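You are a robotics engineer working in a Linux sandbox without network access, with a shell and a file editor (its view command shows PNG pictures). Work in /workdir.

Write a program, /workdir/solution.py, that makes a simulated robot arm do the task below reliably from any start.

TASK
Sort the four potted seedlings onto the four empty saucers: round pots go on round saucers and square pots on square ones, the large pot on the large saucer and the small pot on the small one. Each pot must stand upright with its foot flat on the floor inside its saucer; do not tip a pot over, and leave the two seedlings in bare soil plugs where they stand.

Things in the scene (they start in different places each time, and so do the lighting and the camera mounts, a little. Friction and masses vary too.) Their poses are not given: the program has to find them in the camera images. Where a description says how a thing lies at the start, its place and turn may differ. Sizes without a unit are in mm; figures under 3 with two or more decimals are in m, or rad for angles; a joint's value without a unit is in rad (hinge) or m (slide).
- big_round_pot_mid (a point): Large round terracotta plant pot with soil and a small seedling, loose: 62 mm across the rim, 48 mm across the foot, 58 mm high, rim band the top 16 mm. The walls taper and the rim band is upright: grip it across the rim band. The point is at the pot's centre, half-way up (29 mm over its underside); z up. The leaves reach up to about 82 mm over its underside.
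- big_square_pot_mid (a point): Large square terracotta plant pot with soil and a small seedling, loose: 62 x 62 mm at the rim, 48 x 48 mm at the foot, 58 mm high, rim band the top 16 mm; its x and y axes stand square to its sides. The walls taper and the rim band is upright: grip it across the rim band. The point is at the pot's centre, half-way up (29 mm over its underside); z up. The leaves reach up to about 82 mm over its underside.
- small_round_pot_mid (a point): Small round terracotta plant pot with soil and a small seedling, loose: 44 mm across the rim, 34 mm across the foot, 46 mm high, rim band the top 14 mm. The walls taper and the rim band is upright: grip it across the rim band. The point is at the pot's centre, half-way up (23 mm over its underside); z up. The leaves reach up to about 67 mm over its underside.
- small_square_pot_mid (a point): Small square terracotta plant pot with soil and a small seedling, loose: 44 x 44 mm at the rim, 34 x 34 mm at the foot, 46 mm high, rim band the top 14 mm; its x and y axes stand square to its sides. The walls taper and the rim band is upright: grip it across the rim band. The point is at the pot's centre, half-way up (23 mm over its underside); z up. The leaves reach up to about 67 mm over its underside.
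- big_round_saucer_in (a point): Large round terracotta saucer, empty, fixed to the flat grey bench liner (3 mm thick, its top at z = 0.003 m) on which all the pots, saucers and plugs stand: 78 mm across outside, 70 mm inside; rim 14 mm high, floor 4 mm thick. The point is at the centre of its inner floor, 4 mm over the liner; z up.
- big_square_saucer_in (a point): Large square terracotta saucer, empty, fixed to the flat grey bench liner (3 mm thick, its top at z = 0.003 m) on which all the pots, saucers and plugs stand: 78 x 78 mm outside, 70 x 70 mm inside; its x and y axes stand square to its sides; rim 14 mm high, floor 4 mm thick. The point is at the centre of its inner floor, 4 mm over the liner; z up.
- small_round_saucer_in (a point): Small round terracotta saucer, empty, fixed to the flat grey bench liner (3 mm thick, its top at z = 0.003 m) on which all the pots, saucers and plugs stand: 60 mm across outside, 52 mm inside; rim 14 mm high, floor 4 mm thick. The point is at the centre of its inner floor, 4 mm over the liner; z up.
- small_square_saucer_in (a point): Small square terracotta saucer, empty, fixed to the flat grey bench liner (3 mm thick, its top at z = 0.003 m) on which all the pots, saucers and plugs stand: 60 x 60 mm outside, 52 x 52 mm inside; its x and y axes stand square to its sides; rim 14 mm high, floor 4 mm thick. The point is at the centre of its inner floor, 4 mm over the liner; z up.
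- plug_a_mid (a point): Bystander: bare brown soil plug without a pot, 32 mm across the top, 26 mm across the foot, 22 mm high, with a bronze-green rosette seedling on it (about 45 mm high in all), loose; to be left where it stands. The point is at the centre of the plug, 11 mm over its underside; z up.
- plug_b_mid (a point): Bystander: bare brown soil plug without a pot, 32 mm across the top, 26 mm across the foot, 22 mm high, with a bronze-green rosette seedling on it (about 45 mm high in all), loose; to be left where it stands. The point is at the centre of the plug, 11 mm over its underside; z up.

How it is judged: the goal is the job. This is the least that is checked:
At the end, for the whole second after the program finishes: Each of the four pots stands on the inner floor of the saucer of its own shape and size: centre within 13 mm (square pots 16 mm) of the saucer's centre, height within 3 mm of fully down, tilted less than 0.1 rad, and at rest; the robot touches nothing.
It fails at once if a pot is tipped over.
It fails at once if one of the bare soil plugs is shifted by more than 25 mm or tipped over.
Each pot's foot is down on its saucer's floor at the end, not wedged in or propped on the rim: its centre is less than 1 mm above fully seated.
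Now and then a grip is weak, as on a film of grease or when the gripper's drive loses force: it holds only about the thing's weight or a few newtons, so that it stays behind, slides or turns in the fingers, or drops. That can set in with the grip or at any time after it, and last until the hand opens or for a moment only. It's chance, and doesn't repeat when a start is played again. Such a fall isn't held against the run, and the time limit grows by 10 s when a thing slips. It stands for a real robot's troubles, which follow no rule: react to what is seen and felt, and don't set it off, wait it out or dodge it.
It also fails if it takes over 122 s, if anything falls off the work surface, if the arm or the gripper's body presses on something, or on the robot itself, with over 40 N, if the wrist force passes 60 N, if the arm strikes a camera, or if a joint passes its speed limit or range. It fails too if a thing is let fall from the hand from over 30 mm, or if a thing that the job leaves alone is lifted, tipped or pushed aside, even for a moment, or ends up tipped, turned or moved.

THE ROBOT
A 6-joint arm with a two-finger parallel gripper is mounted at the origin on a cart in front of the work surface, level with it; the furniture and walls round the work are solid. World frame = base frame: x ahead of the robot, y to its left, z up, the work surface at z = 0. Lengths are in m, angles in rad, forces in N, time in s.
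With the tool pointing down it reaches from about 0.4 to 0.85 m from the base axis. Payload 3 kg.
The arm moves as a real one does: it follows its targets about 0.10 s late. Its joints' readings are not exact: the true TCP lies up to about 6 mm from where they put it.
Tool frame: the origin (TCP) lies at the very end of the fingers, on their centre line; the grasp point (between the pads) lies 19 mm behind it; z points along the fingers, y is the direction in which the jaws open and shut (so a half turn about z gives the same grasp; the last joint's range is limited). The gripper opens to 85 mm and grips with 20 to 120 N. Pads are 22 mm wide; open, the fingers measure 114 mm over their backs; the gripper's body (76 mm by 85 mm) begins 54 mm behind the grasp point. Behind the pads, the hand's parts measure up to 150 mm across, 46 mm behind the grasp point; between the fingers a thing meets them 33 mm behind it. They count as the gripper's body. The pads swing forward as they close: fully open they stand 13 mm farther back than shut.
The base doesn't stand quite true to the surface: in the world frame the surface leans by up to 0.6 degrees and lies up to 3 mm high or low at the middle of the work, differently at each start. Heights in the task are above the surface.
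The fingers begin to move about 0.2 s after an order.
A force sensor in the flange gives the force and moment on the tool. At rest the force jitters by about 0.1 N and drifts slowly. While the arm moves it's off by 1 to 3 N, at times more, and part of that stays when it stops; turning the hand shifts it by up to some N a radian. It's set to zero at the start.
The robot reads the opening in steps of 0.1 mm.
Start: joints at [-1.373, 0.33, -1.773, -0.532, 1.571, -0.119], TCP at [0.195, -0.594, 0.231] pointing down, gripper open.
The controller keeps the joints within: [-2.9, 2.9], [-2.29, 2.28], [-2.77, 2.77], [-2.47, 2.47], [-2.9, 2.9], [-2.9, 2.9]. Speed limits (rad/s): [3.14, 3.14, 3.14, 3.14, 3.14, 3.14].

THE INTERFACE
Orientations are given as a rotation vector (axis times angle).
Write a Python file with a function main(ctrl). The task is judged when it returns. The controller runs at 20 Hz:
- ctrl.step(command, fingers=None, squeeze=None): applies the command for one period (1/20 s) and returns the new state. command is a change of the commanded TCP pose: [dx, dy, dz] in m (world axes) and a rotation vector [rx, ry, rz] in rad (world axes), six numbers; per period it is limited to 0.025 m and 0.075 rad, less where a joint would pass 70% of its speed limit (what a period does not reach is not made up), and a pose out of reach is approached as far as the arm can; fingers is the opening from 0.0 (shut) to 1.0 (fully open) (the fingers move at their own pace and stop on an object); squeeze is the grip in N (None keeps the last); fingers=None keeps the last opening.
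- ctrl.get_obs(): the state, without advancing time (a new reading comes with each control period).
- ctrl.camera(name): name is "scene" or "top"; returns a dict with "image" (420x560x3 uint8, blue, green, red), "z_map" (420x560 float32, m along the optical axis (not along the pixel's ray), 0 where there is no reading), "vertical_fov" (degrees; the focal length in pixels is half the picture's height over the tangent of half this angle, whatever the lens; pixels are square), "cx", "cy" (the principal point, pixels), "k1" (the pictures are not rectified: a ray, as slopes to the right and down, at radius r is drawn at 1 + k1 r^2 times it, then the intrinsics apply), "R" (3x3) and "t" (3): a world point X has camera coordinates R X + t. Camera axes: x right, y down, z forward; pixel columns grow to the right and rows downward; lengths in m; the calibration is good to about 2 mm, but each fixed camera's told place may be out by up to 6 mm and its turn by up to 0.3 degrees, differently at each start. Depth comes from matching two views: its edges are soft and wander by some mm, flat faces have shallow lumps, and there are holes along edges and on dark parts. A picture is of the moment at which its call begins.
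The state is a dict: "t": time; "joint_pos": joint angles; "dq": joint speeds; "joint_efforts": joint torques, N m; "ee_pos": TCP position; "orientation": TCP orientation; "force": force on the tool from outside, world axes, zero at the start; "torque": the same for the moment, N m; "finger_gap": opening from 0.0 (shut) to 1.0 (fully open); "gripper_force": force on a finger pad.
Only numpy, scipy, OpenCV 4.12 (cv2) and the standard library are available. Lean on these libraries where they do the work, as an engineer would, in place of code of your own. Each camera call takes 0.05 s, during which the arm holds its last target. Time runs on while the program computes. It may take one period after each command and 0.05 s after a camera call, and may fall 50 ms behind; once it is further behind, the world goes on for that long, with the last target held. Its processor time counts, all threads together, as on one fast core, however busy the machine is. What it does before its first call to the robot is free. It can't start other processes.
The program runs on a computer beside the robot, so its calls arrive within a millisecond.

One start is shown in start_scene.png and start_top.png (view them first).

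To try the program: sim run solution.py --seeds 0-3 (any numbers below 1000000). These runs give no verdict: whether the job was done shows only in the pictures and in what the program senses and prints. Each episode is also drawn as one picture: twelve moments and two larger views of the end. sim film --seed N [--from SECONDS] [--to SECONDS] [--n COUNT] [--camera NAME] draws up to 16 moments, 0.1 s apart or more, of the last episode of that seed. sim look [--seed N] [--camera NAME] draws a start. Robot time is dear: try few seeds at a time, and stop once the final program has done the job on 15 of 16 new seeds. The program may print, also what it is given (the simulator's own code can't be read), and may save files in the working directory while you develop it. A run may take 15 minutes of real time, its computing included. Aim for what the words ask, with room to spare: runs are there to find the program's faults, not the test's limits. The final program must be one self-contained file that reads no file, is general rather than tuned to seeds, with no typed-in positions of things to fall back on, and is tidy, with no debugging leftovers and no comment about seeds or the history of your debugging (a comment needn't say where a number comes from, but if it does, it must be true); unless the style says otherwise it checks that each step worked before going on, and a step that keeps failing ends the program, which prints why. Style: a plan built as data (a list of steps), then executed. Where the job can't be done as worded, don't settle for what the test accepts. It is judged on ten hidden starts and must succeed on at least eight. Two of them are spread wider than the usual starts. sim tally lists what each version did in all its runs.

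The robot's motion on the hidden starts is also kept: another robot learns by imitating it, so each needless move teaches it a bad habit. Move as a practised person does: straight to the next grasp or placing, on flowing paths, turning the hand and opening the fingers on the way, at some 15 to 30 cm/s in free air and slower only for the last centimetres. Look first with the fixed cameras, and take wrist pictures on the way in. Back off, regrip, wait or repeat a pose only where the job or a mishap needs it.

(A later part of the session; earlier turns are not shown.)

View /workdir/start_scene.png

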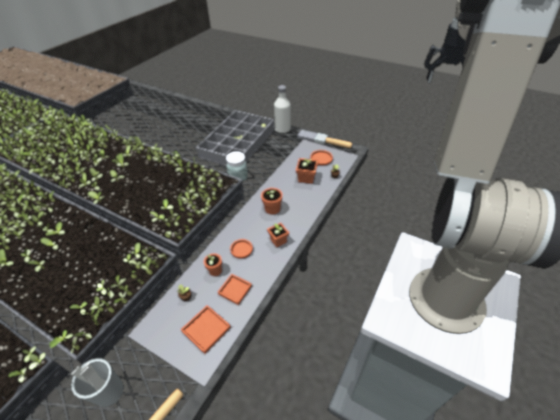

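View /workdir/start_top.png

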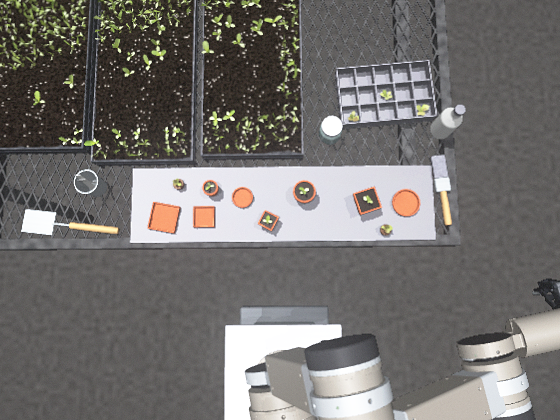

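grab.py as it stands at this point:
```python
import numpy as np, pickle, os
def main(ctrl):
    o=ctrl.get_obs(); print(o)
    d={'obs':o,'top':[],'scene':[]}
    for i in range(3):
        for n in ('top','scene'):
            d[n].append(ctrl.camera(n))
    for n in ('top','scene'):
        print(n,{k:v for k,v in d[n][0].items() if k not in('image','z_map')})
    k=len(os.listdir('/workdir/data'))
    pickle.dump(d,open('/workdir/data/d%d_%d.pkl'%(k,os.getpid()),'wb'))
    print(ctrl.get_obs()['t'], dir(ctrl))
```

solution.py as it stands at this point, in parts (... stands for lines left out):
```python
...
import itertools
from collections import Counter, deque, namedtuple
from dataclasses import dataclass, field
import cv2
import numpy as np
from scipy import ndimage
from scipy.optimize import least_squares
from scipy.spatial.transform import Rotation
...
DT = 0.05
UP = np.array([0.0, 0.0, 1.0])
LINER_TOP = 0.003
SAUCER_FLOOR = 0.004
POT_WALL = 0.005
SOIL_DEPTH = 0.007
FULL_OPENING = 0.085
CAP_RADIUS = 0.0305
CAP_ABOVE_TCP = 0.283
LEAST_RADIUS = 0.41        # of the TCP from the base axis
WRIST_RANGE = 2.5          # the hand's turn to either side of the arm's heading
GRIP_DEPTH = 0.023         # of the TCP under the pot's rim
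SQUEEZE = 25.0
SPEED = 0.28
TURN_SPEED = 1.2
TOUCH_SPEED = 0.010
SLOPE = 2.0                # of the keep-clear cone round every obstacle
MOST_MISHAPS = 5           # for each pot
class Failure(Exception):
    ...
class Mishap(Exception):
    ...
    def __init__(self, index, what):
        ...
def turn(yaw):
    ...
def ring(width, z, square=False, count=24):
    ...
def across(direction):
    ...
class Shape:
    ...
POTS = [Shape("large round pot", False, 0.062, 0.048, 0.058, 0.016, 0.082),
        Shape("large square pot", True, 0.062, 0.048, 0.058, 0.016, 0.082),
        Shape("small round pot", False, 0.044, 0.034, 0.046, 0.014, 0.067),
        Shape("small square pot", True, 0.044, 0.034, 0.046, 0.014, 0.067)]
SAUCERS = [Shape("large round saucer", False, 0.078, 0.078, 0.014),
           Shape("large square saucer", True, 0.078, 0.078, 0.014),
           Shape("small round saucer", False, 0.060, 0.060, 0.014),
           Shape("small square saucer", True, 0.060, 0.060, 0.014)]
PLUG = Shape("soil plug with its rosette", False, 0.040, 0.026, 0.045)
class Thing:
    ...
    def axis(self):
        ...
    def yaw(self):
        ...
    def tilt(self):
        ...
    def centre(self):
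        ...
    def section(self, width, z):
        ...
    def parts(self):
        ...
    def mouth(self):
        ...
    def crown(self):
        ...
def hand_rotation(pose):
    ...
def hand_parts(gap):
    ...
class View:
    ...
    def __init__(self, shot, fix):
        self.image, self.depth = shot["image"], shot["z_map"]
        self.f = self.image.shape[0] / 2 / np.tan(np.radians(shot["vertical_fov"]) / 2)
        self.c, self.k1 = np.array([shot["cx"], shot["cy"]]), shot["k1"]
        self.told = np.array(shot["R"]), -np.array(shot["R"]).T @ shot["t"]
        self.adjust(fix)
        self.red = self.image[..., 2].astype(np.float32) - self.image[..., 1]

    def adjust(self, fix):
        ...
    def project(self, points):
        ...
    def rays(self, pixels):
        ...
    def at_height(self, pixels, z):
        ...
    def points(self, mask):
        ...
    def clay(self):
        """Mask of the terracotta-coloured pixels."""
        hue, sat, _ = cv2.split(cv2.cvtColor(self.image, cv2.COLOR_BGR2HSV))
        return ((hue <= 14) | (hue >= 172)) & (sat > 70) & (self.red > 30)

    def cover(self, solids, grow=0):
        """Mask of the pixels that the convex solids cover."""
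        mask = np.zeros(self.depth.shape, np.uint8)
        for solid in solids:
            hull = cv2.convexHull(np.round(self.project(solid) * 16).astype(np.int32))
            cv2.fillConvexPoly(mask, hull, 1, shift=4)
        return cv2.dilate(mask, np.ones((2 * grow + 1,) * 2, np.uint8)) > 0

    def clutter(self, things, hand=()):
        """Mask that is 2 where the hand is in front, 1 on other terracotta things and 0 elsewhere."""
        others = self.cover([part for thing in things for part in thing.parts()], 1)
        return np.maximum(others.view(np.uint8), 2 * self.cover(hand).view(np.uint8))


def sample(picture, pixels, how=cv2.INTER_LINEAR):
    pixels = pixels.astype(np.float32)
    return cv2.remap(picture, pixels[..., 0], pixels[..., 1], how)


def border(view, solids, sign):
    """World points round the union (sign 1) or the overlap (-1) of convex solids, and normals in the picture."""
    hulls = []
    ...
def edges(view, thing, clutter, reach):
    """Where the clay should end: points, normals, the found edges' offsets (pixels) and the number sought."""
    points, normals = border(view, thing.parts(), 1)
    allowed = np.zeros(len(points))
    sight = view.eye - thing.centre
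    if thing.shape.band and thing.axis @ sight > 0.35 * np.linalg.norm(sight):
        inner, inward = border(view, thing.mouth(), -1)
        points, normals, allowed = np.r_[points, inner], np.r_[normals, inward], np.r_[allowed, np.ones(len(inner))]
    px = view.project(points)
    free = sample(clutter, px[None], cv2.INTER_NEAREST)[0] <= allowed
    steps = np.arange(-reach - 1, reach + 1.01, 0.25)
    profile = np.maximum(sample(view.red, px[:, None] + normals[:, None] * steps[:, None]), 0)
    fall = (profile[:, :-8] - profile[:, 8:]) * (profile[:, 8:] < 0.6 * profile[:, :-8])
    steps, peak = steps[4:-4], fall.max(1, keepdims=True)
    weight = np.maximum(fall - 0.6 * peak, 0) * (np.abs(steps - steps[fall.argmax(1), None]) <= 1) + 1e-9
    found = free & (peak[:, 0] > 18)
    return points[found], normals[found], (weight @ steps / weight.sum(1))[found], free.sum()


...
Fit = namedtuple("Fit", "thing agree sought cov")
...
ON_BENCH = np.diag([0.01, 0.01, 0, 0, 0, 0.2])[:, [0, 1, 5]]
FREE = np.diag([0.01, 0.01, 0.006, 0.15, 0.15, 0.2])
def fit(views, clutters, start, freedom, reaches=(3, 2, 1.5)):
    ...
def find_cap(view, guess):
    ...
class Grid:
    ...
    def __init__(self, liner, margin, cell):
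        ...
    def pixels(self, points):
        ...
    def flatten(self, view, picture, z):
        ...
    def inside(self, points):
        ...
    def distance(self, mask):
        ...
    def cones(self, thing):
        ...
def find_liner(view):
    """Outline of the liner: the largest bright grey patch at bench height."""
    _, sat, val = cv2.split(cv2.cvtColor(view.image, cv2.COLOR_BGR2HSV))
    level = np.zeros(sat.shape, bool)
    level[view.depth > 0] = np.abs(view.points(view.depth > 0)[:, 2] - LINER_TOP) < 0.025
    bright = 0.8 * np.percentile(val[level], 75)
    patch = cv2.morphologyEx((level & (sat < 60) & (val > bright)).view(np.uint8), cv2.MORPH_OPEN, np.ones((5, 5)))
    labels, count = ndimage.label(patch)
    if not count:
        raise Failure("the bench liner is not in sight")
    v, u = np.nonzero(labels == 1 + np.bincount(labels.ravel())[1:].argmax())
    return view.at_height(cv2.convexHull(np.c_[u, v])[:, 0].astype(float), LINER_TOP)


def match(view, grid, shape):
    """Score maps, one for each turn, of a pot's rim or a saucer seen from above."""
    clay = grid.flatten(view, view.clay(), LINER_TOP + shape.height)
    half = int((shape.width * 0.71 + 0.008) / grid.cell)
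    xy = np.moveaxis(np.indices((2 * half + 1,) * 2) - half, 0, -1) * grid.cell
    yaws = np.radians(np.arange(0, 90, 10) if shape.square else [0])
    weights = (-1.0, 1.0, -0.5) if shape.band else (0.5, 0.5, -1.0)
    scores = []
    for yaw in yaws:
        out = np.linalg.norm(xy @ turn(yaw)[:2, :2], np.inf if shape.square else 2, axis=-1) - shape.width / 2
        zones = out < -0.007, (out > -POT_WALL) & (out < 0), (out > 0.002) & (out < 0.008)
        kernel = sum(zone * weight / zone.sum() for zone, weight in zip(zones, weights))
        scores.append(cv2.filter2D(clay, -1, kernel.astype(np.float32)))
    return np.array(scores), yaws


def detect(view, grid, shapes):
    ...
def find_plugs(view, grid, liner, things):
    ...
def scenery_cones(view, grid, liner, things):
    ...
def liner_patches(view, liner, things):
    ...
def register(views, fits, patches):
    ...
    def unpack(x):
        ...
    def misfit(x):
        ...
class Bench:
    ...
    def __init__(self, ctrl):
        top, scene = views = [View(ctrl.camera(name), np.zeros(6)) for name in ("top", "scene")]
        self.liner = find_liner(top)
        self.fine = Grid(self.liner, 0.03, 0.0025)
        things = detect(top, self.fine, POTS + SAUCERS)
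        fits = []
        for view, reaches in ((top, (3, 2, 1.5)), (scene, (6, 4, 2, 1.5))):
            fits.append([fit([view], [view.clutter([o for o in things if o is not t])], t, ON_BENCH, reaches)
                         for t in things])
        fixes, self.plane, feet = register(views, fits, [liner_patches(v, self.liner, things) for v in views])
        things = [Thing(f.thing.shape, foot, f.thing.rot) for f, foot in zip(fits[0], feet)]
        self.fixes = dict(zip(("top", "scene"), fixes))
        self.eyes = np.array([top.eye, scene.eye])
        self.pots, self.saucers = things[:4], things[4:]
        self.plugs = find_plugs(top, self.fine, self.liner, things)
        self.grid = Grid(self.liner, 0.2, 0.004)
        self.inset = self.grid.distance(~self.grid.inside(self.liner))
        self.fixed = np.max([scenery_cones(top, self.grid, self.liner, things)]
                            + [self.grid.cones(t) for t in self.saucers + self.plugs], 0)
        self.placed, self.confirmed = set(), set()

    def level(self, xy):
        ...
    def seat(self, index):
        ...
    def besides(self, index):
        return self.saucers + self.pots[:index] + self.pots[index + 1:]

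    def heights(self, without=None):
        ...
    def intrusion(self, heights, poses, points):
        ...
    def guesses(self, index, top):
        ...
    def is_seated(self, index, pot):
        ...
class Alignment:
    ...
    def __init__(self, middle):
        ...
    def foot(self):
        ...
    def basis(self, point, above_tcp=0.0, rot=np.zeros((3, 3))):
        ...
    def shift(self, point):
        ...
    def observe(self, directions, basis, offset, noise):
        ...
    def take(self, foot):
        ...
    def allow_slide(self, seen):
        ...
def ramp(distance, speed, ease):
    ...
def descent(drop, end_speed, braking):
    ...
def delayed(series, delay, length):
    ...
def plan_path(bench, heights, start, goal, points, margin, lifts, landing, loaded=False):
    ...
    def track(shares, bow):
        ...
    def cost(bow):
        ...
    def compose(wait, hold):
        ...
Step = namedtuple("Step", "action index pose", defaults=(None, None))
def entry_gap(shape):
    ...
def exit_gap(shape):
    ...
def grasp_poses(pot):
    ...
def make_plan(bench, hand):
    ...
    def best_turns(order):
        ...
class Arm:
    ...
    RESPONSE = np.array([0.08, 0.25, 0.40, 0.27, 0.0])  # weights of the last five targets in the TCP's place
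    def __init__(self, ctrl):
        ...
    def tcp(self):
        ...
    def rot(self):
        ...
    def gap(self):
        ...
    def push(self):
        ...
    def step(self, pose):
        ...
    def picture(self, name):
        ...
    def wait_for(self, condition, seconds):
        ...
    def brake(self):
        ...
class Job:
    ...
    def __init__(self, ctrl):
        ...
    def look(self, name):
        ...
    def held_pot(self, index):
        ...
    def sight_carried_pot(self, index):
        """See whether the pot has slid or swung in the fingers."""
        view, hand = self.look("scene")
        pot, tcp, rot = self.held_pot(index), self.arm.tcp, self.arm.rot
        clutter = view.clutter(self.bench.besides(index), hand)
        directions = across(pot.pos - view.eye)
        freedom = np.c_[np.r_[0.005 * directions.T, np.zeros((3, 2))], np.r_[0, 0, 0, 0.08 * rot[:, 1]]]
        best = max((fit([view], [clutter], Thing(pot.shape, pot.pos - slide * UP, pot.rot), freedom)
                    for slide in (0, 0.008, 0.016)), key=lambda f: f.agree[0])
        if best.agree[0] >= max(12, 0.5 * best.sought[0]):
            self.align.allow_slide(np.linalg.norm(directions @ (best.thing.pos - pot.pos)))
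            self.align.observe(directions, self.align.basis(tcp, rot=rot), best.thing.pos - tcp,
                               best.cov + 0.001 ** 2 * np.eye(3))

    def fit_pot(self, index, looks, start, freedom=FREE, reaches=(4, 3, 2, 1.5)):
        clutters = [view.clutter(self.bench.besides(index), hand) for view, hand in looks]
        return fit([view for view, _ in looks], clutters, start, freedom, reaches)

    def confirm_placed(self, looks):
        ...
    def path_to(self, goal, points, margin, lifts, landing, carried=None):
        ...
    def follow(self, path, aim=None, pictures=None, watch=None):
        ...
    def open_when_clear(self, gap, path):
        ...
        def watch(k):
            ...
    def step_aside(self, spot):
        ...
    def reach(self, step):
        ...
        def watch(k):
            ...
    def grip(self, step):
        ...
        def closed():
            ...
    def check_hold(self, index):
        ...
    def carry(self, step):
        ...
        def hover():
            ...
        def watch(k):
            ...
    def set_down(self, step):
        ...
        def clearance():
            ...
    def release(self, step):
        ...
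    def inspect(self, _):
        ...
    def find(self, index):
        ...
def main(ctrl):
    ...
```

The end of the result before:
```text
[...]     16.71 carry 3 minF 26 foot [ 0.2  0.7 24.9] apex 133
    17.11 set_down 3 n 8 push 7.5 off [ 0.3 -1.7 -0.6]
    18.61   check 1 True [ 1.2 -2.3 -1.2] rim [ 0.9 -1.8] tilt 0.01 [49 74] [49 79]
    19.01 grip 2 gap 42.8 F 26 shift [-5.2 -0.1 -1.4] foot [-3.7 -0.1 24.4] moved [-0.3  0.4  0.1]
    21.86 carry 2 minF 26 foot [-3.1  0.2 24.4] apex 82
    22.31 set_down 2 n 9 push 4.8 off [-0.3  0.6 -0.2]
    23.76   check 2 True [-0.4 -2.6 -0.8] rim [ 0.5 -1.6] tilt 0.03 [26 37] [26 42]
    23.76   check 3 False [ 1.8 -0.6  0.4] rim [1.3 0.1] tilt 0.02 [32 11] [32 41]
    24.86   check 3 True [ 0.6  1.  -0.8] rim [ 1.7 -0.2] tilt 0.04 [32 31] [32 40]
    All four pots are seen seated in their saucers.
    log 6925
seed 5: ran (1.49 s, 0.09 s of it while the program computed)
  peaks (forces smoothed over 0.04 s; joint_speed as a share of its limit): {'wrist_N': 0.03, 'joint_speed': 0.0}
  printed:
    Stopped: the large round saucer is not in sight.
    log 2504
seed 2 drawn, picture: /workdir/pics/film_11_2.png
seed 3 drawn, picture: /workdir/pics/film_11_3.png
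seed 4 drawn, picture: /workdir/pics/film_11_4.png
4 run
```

```bash
cd /workdir; cat > t9.py <<'E'
from solution import *
import pickle
L=pickle.load(open('logs/2504.pkl','rb'));v=View(L['pics'][0][2],np.zeros(6))
im=v.image.copy();li=find_liner(v);cv2.polylines(im,[v.project(li).astype(np.int32)],True,(255,0,0))
m=cv2.cvtColor(v.clay().astype('u1')*255,cv2.COLOR_GRAY2BGR)
cv2.imwrite('a.png',cv2.resize(np.vstack([im[140:260,100:480],m[140:260,100:480]]),None,fx=4,fy=4,interpolation=0))
px=v.image[v.red>25];u,c=np.unique(px//8*8,axis=0,return_counts=True);print(u[np.argsort(-c)[:8]])
O=pickle.load(open('logs/6838.pkl','rb'))['obs']
for o in O:
    if 16.3<o['t']<18 or 12.9<o['t']<13.7:print('%.2f'%o['t'],o['act'],o['ee_pos'].round(4),o['force'][2].round(1),round(o['finger_gap']*85,1),round(o['gripper_force'],1))
E
python3 t9.py
```

View /workdir/a.png

```text
[[136 208 248]
 [128 208 248]
 [128 200 248]
 [136 216 248]
 [120 192 248]
 [120 184 248]
 [112 176 248]
 [112 184 248]]
12.93 carry [ 0.49   -0.0827  0.0526] -1.2 60.8 27.7
12.97 carry [ 0.4898 -0.0831  0.0508] -1.6 60.8 27.7
13.03 carry [ 0.4896 -0.0834  0.0494] -1.1 60.8 27.7
13.07 carry [ 0.4895 -0.0834  0.0481] -1.2 60.8 27.7
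13.12 carry [ 0.4893 -0.0833  0.047 ] -1.0 60.8 27.7
13.18 set_down [ 0.4891 -0.0832  0.0461] -0.9 60.8 27.7
13.22 set_down [ 0.4889 -0.0832  0.0453] -1.3 60.8 27.7
13.28 set_down [ 0.4887 -0.0831  0.0445] -0.7 60.8 27.7
13.32 set_down [ 0.4885 -0.083   0.0437] -1.1 60.8 27.7
13.38 set_down [ 0.4883 -0.083   0.0429] -1.4 60.8 27.7
13.43 set_down [ 0.4885 -0.083   0.0424] 15.3 60.8 29.0
13.47 release [ 0.4893 -0.0833  0.0424] 9.5 60.8 28.6
13.53 release [ 0.4898 -0.0834  0.0427] -1.1 60.8 27.7
13.57 release [ 0.4904 -0.0836  0.043 ] -1.9 60.8 27.7
13.62 release [ 0.491  -0.0838  0.0433] -1.6 60.8 27.7
13.68 release [ 0.4913 -0.0839  0.0435] -0.1 66.6 0.0
16.38 grip [0.5321 0.3778 0.041 ] -0.7 85.0 0.0
16.43 grip [0.5322 0.3779 0.0409] -0.1 79.5 0.0
16.48 grip [0.5322 0.3779 0.0409] -0.5 72.9 0.0
16.52 grip [0.5324 0.378  0.0411] -0.2 66.0 0.0
16.57 grip [0.5326 0.3782 0.0414] 3.3 61.2 28.9
16.62 grip [0.5327 0.3783 0.0415] -0.8 61.2 28.6
16.73 carry [0.5327 0.3783 0.0415] -0.5 61.2 28.7
16.77 carry [0.5327 0.3783 0.0415] -0.3 61.2 28.7
16.82 carry [0.5327 0.3783 0.0415] -0.4 61.4 22.0
16.88 carry [0.5326 0.3782 0.0427] -2.0 61.6 8.6
16.93 carry [0.5322 0.378  0.0468] -0.4 61.6 7.3
16.98 carry [0.5312 0.3775 0.0529] -2.8 61.6 5.8
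17.02 carry [0.5304 0.3766 0.0611] -1.6 61.5 2.5
17.07 carry [0.5307 0.3734 0.0702] 0.5 55.7 0.0
17.12 carry [0.5318 0.3676 0.0792] -1.3 48.2 0.0
17.18 carry [0.5334 0.3594 0.0868] -0.1 40.6 0.1
17.23 carry [0.5351 0.3506 0.093 ] -0.3 32.7 0.1
17.27 carry [0.5367 0.3428 0.0979] 0.9 24.8 0.0
17.32 carry [0.5378 0.3362 0.1013] 0.8 16.8 0.0
17.38 find [0.5384 0.3314 0.1035] 0.3 8.8 0.0
17.43 find [0.5387 0.3285 0.1046] -1.0 1.2 0.0
17.48 find [0.5389 0.3269 0.105 ] -1.6 0.0 0.0
17.52 find [0.539  0.326  0.1051] -0.9 0.0 0.0
17.57 find [0.539  0.3255 0.1052] -0.6 5.9 0.0
17.62 find [0.5391 0.3253 0.1052] -0.3 13.3 0.0
17.68 find [0.539  0.3252 0.1051] -0.5 20.8 0.0
17.73 find [0.5389 0.3252 0.105 ] -0.3 28.1 0.0
17.77 find [0.5388 0.3251 0.1049] -0.2 35.6 0.0
17.82 find [0.5387 0.3251 0.1048] -0.3 43.1 0.0
17.88 find [0.5386 0.325  0.1047] -0.2 50.5 0.0
17.93 find [0.5385 0.325  0.1046] -0.2 57.8 0.0
17.98 find [0.5384 0.325  0.1045] 0.2 65.0 0.0
```

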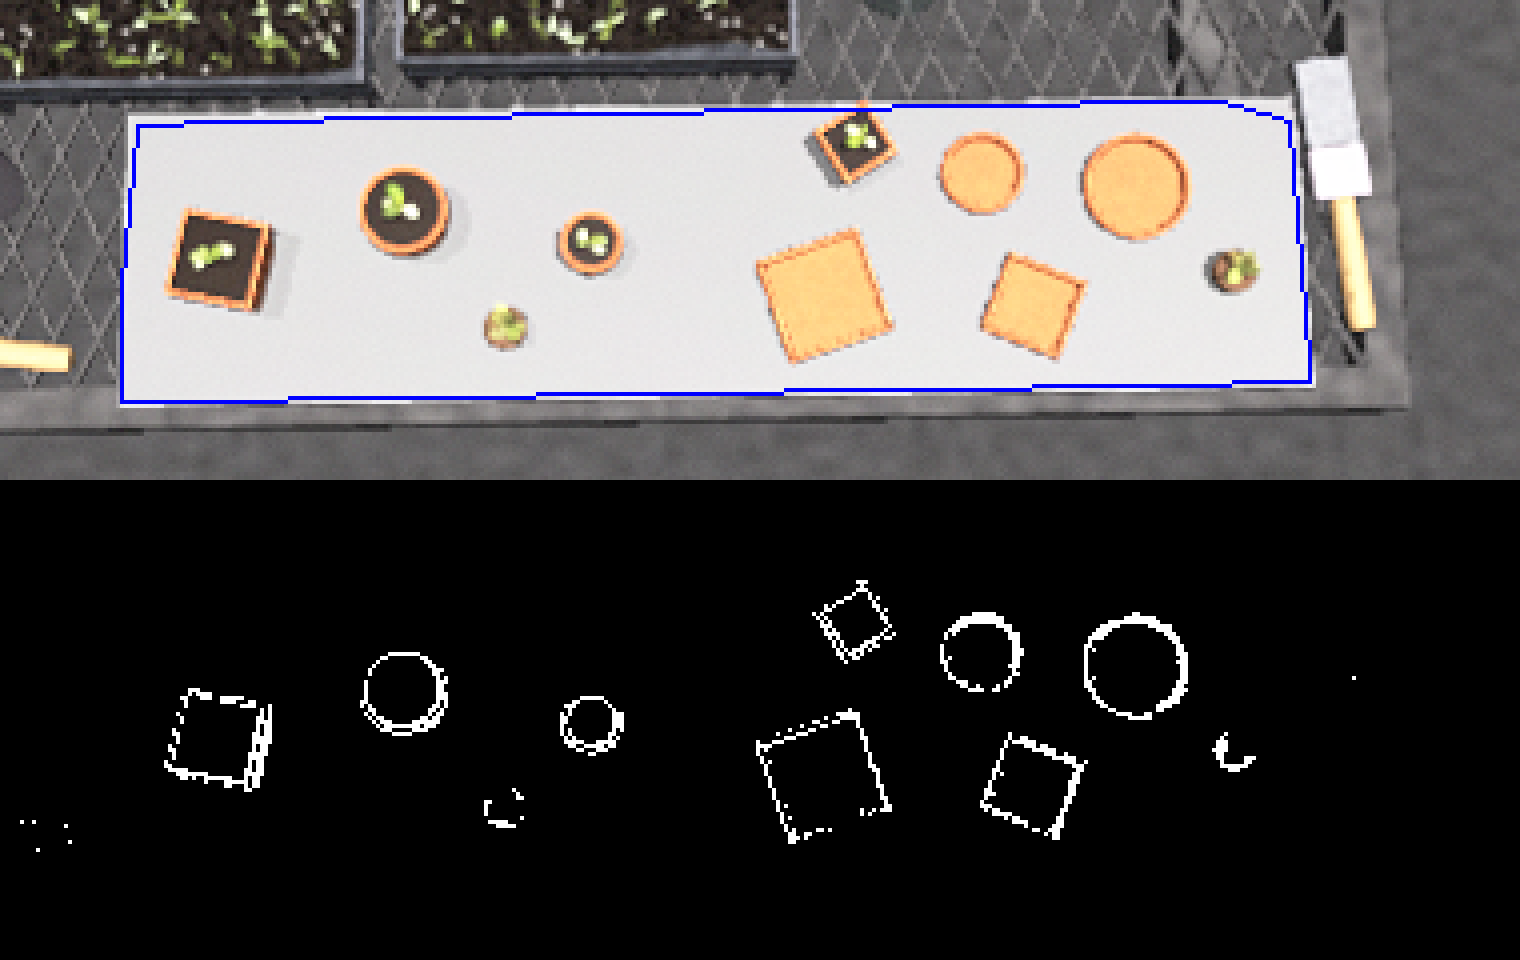

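```bash
cd /workdir; mkdir -p data2; cat > grab.py <<'E'
import pickle
def main(ctrl):
    d={'obs':ctrl.get_obs()}
    for n in ('top','scene'):d[n]=[ctrl.camera(n)]
    tag='%04d'%int(abs(d['top'][0]['t'][1])*1e6%1e4);print(tag)
    pickle.dump(d,open('/workdir/data2/%s.pkl'%tag,'wb'))
E
sim run grab.py --seeds 5-28 | grep -v -e peaks -e printed | paste - - | cut -c1-40 | paste - - - -
cat > t10.py <<'E'
import pickle,glob,cv2,numpy as np
T=[];S=[]
for fn in sorted(glob.glob('data2/*.pkl')):
    d=pickle.load(open(fn,'rb'));a=d['top'][0]['image'][145:260,100:470].copy();cv2.putText(a,fn[6:10],(0,12),0,.4,(0,255,255));T.append(a);S.append(d['scene'][0]['image'][120:400,110:390])
cv2.imwrite('a.png',np.vstack([np.hstack(T[i:i+4]) for i in range(0,24,4)]))
cv2.imwrite('b.png',np.vstack([np.hstack(S[i:i+6]) for i in range(0,24,6)]))
E
python3 t10.py
```

View /workdir/a.png

View /workdir/b.png

```text
seed 5: ran (1.4 s)	    2504	seed 6: ran (1.4 s)	    1125	seed 7: ran (1.4 s)	    0498	seed 8: ran (1.4 s)	    5645
seed 9: ran (1.4 s)	    4751	seed 10: ran (1.4 s)	    7351	seed 11: ran (1.4 s)	    1398	seed 12: ran (1.4 s)	    1022
seed 13: ran (1.4 s)	    8447	seed 14: ran (1.4 s)	    2641	seed 15: ran (1.4 s)	    8144	seed 16: ran (1.4 s)	    0915
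seed 17: ran (1.4 s)	    2579	seed 18: ran (1.4 s)	    0571	seed 19: ran (1.4 s)	    6307	seed 20: ran (1.4 s)	    7904
seed 21: ran (1.4 s)	    4037	seed 22: ran (1.4 s)	    7408	seed 23: ran (1.4 s)	    3629	seed 24: ran (1.4 s)	    4135
seed 25: ran (1.4 s)	    8621	seed 26: ran (1.4 s)	    9387	seed 27: ran (1.4 s)	    0920	seed 28: ran (1.4 s)	    8660
24 run
```

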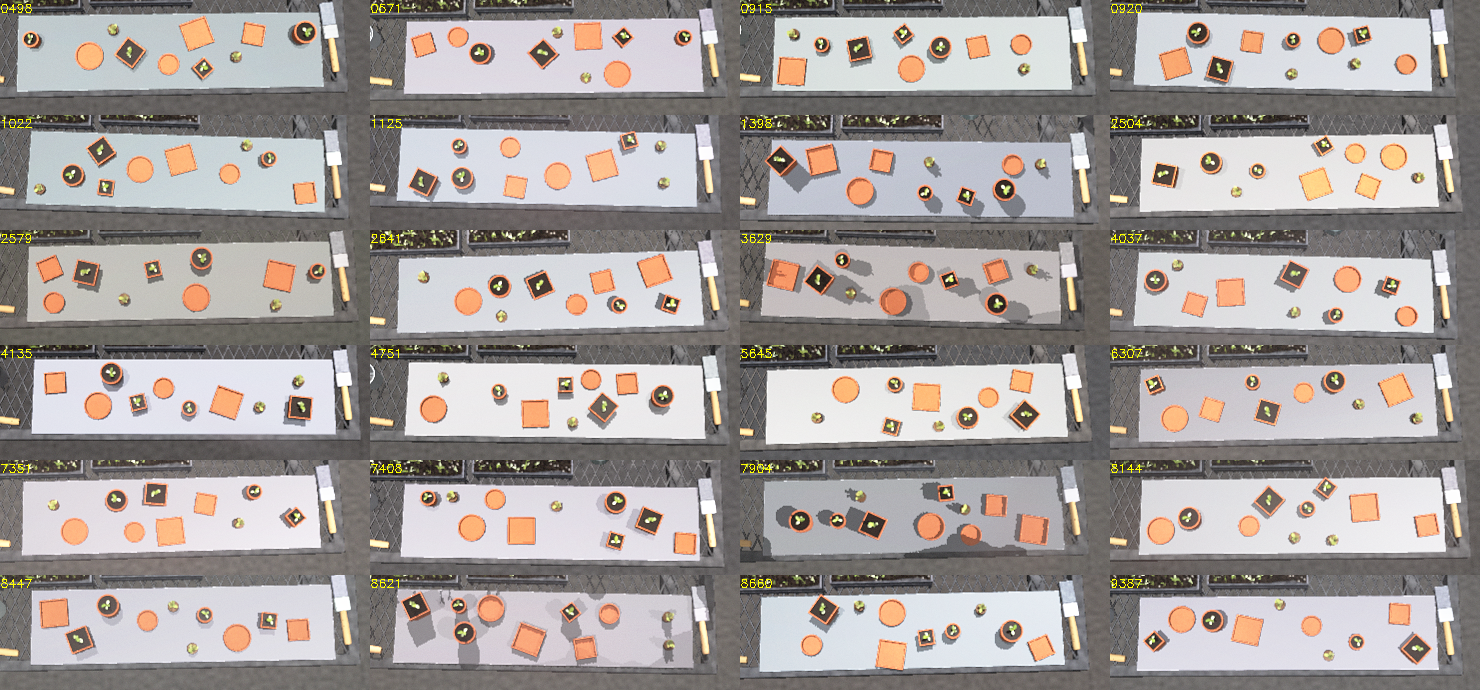

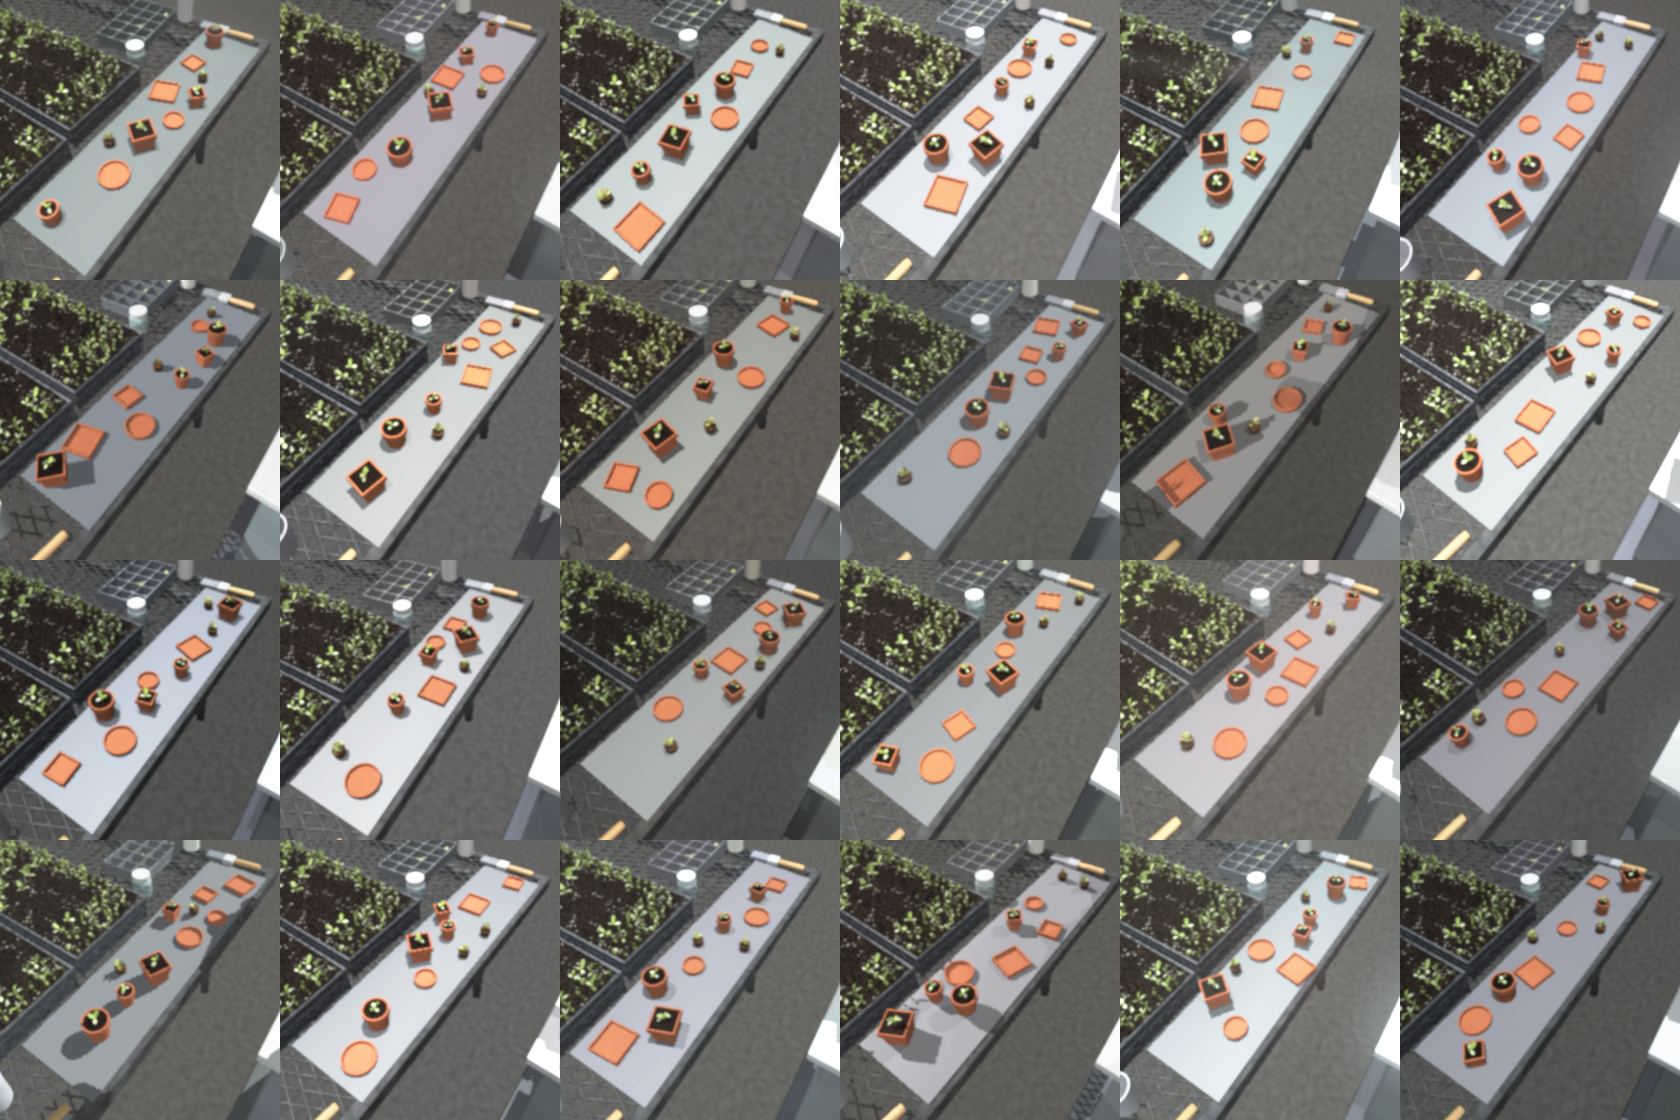

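```bash
cd /workdir; cat > edlib.py <<'E'
s=open('solution.py').read()
def rep(a,b):
    global s
    assert s.count(a)==1,(s.count(a),a);s=s.replace(a,b)
def between(a,b,new):
    global s
    i=s.index(a);j=s.index(b,i);s=s[:i]+new+s[j:]
def save():open('solution.py','w').write(s)
E
cat > ed2.py <<'E'
from edlib import *
rep("        self.red = self.image[..., 2].astype(np.float32) - self.image[..., 1]\n",'''        blue, green, red = cv2.split(self.image.astype(np.float32))
        # Nil on grey and on leaves, high on terracotta even where bright light has turned it yellowish.
        self.warmth = np.maximum(np.minimum(red - blue, 3 * (red - green)), 0)
''')
between("        hue, sat, _ = cv2.split","\n    def cover","        return self.warmth > np.maximum(30, 0.27 * self.image[..., 2])\n")
rep("np.maximum(sample(view.red, px[:, None] + normals[:, None] * steps[:, None]), 0)","sample(view.warmth, px[:, None] + normals[:, None] * steps[:, None])")
rep("peak[:, 0] > 18","peak[:, 0] > 18")
between('    """Outline of the liner',"\n\ndef match",'''    """Corners of the liner: the rectangle round the bright part of the largest level patch at bench height."""
    level = np.zeros(view.depth.shape, np.uint8)
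    level[view.depth > 0] = np.abs(view.points(view.depth > 0)[:, 2] - LINER_TOP) < 0.025
    level = cv2.morphologyEx(cv2.medianBlur(level, 5), cv2.MORPH_OPEN, np.ones((11, 11)))
    labels, count = ndimage.label(level)
    if not count:
        raise Failure("the bench liner is not in sight")
    patch = labels == 1 + np.bincount(labels.ravel())[1:].argmax()
    grey = view.image.min(2)
    bright = patch & (grey > 0.85 * np.percentile(grey[patch], 65))
    v, u = np.nonzero(cv2.morphologyEx(bright.view(np.uint8), cv2.MORPH_OPEN, np.ones((7, 7))))
    outline = view.at_height(cv2.convexHull(np.c_[u, v])[:, 0].astype(float), LINER_TOP)
    return np.c_[cv2.boxPoints(cv2.minAreaRect(outline[:, :2].astype(np.float32))), np.full(4, LINER_TOP)]
''')
between("    def clutter(self","\n\ndef sample",'''    def clutter(self, target, things, hand=()):
        """Mask that is 2 where something is in front of the target, 1 on other things and 0 elsewhere."""
        nearer = np.linalg.norm(target.pos - self.eye) - 0.02
        front = [part for t in things if t.shape not in SAUCERS and np.linalg.norm(t.pos - self.eye) < nearer
                 for part in t.parts()]
        others = self.cover([part for t in things for part in t.parts()], 1)
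        return np.maximum(others.view(np.uint8), 2 * self.cover([*front, *hand]).view(np.uint8))
''')
rep("view.clutter([o for o","view.clutter(t, [o for o")
rep("clutter = view.clutter(self.bench","clutter = view.clutter(pot, self.bench")
rep("[view.clutter(self.bench","[view.clutter(start, self.bench")
rep("return self.saucers + self.pots[:index]","return self.saucers + self.plugs + self.pots[:index]")
rep('''"""Score maps, one''','''"""Score maps, one''')
save()
E
python3 ed2.py; cat > t11.py <<'E'
from solution import *
import solution as S
import pickle,glob,time
np.set_printoptions(precision=1,suppress=True,linewidth=200)
class C:
    def __init__(s,d):s.d=d
    def camera(s,n):return s.d[n][0]
    def get_obs(s):return s.d['obs']
rg=S.register;K={}
def reg(v,f,p):K['f']=f;return rg(v,f,p)
S.register=reg
T=[]
for fn in sorted(glob.glob('data2/*.pkl')):
    d=pickle.load(open(fn,'rb'))
    j=Job(C(d));b=j.bench
    looks=[(View(d[n][0],b.fixes[n]),[]) for n in('top','scene')];v=looks[0][0]
    sc=[np.sort([match(v,b.fine,s)[0].max() for s in POTS+SAUCERS])[0]]
    r=[j.fit_pot(i,looks,b.pots[i]) for i in range(4)]
    print(fn[6:10],'score %.2f'%sc[0],'minfrac',[round(min(f.agree[0]/max(1,f.sought[0]) for f in F).item(),2) for F in K['f']],'fix',np.abs(np.array(list(b.fixes.values()))).max(0)*1e3,'tilt',[round(float(f.thing.tilt),2) for f in r],'dz',np.array([f.thing.pos[2]-p.pos[2] for f,p in zip(r,b.pots)])*1e3,'liner',np.r_[b.liner.min(0)[:2],b.liner.max(0)[:2]]*100)
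    a=cv2.resize(v.image,None,fx=1.5,fy=1.5)
    for t in b.pots+b.saucers+b.plugs:cv2.polylines(a,[((v.project(t.section(t.shape.width+.006,t.shape.height if t.shape!=PLUG else .025))+.5)*1.5).astype(np.int32)],True,(255,0,0) if t.shape in POTS else (0,120,0))
    cv2.polylines(a,[(v.project(b.liner)*1.5).astype(np.int32)],True,(0,0,255));T.append(a[217:390,150:705])
cv2.imwrite('a.png',np.vstack([np.hstack(T[i:i+3]) for i in range(0,24,3)]))
E
python3 t11.py
```

View /workdir/a.png

```text
0498 score 0.78 minfrac [0.95, 0.81] fix [1.2 1.  2.4 0.7 0.5 1.2] tilt [0.01, 0.03, 0.03, 0.01] dz [-1.  -1.2 -0.4 -0.7] liner [ 37.9 -42.4  59.5  42.6]
0571 score 0.81 minfrac [0.97, 0.84] fix [1.4 0.3 2.  1.2 5.9 5. ] tilt [0.02, 0.06, 0.02, 0.05] dz [-0.6 -1.5 -1.1 -1.2] liner [ 38.1 -41.3  59.   42.8]
0915 score 0.83 minfrac [0.9, 0.79] fix [2.2 1.3 1.2 1.8 1.2 2.2] tilt [0.02, 0.01, 0.03, 0.02] dz [ 0.1 -1.   0.3  0. ] liner [ 37.6 -43.3  59.1  41.3]
0920 score 0.75 minfrac [0.92, 0.73] fix [2.2 0.3 1.2 0.6 1.7 3.8] tilt [0.05, 0.03, 0.07, 0.03] dz [ 1.  -0.6  0.6 -0.9] liner [ 37.8 -42.9  59.9  42.2]
1022 score 0.79 minfrac [0.88, 0.77] fix [3.9 1.1 1.3 0.7 0.1 1.3] tilt [0.02, 0.06, 0.06, 0.01] dz [-1.  -1.1 -0.7 -0.6] liner [ 37.6 -47.5  59.3  43. ]
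1125 score 0.70 minfrac [0.88, 0.85] fix [2.  1.  0.5 1.4 1.1 3. ] tilt [0.03, 0.08, 0.05, 0.03] dz [ 0.2 -0.2  0.1 -0.7] liner [ 37.1 -43.1  59.7  42.6]
1398 score 0.78 minfrac [0.96, 0.85] fix [0.6 1.2 0.7 1.3 0.3 1.6] tilt [0.02, 0.02, 0.02, 0.02] dz [ 0.  -0.7  0.6 -0.2] liner [ 36.6 -42.8  58.4  41.9]
2504 score 0.73 minfrac [0.91, 0.87] fix [1.7 1.4 3.3 0.5 0.8 2.6] tilt [0.05, 0.05, 0.06, 0.01] dz [-0.1 -0.8  0.4 -0.1] liner [ 37.5 -42.5  58.8  42.6]
2579 score 0.80 minfrac [0.89, 0.84] fix [0.5 2.5 2.4 2.4 0.9 2.4] tilt [0.02, 0.03, 0.11, 0.01] dz [-0.6 -0.6 -3.3 -1.2] liner [ 37.4 -42.3  58.6  43. ]
2641 score 0.83 minfrac [0.99, 0.84] fix [1.1 0.9 0.9 0.7 2.1 0.8] tilt [0.02, 0.02, 0.03, 0.04] dz [-0.3 -0.7 -0.4 -1. ] liner [ 37.6 -42.2  59.2  43. ]
3629 score 0.77 minfrac [0.95, 0.87] fix [1.4 1.5 1.5 1.1 0.2 2.4] tilt [0.02, 0.07, 0.03, 0.02] dz [-0.1 -1.1 -0.4 -0.1] liner [ 37.8 -43.   59.4  41.7]
Traceback (most recent call last):
  File "/workdir/t11.py", line 15, in <module>
    j=Job(C(d));b=j.bench
  File "/workdir/solution.py", line 804, in __init__
    self.bench = Bench(ctrl)
                 ~~~~~^^^^^^
  File "/workdir/solution.py", line 487, in __init__
    things = detect(top, self.fine, POTS + SAUCERS)
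  File "/workdir/solution.py", line 396, in detect
    raise Failure(f"the {shape.name} is not in sight")
solution.Failure: the small square saucer is not in sight
```

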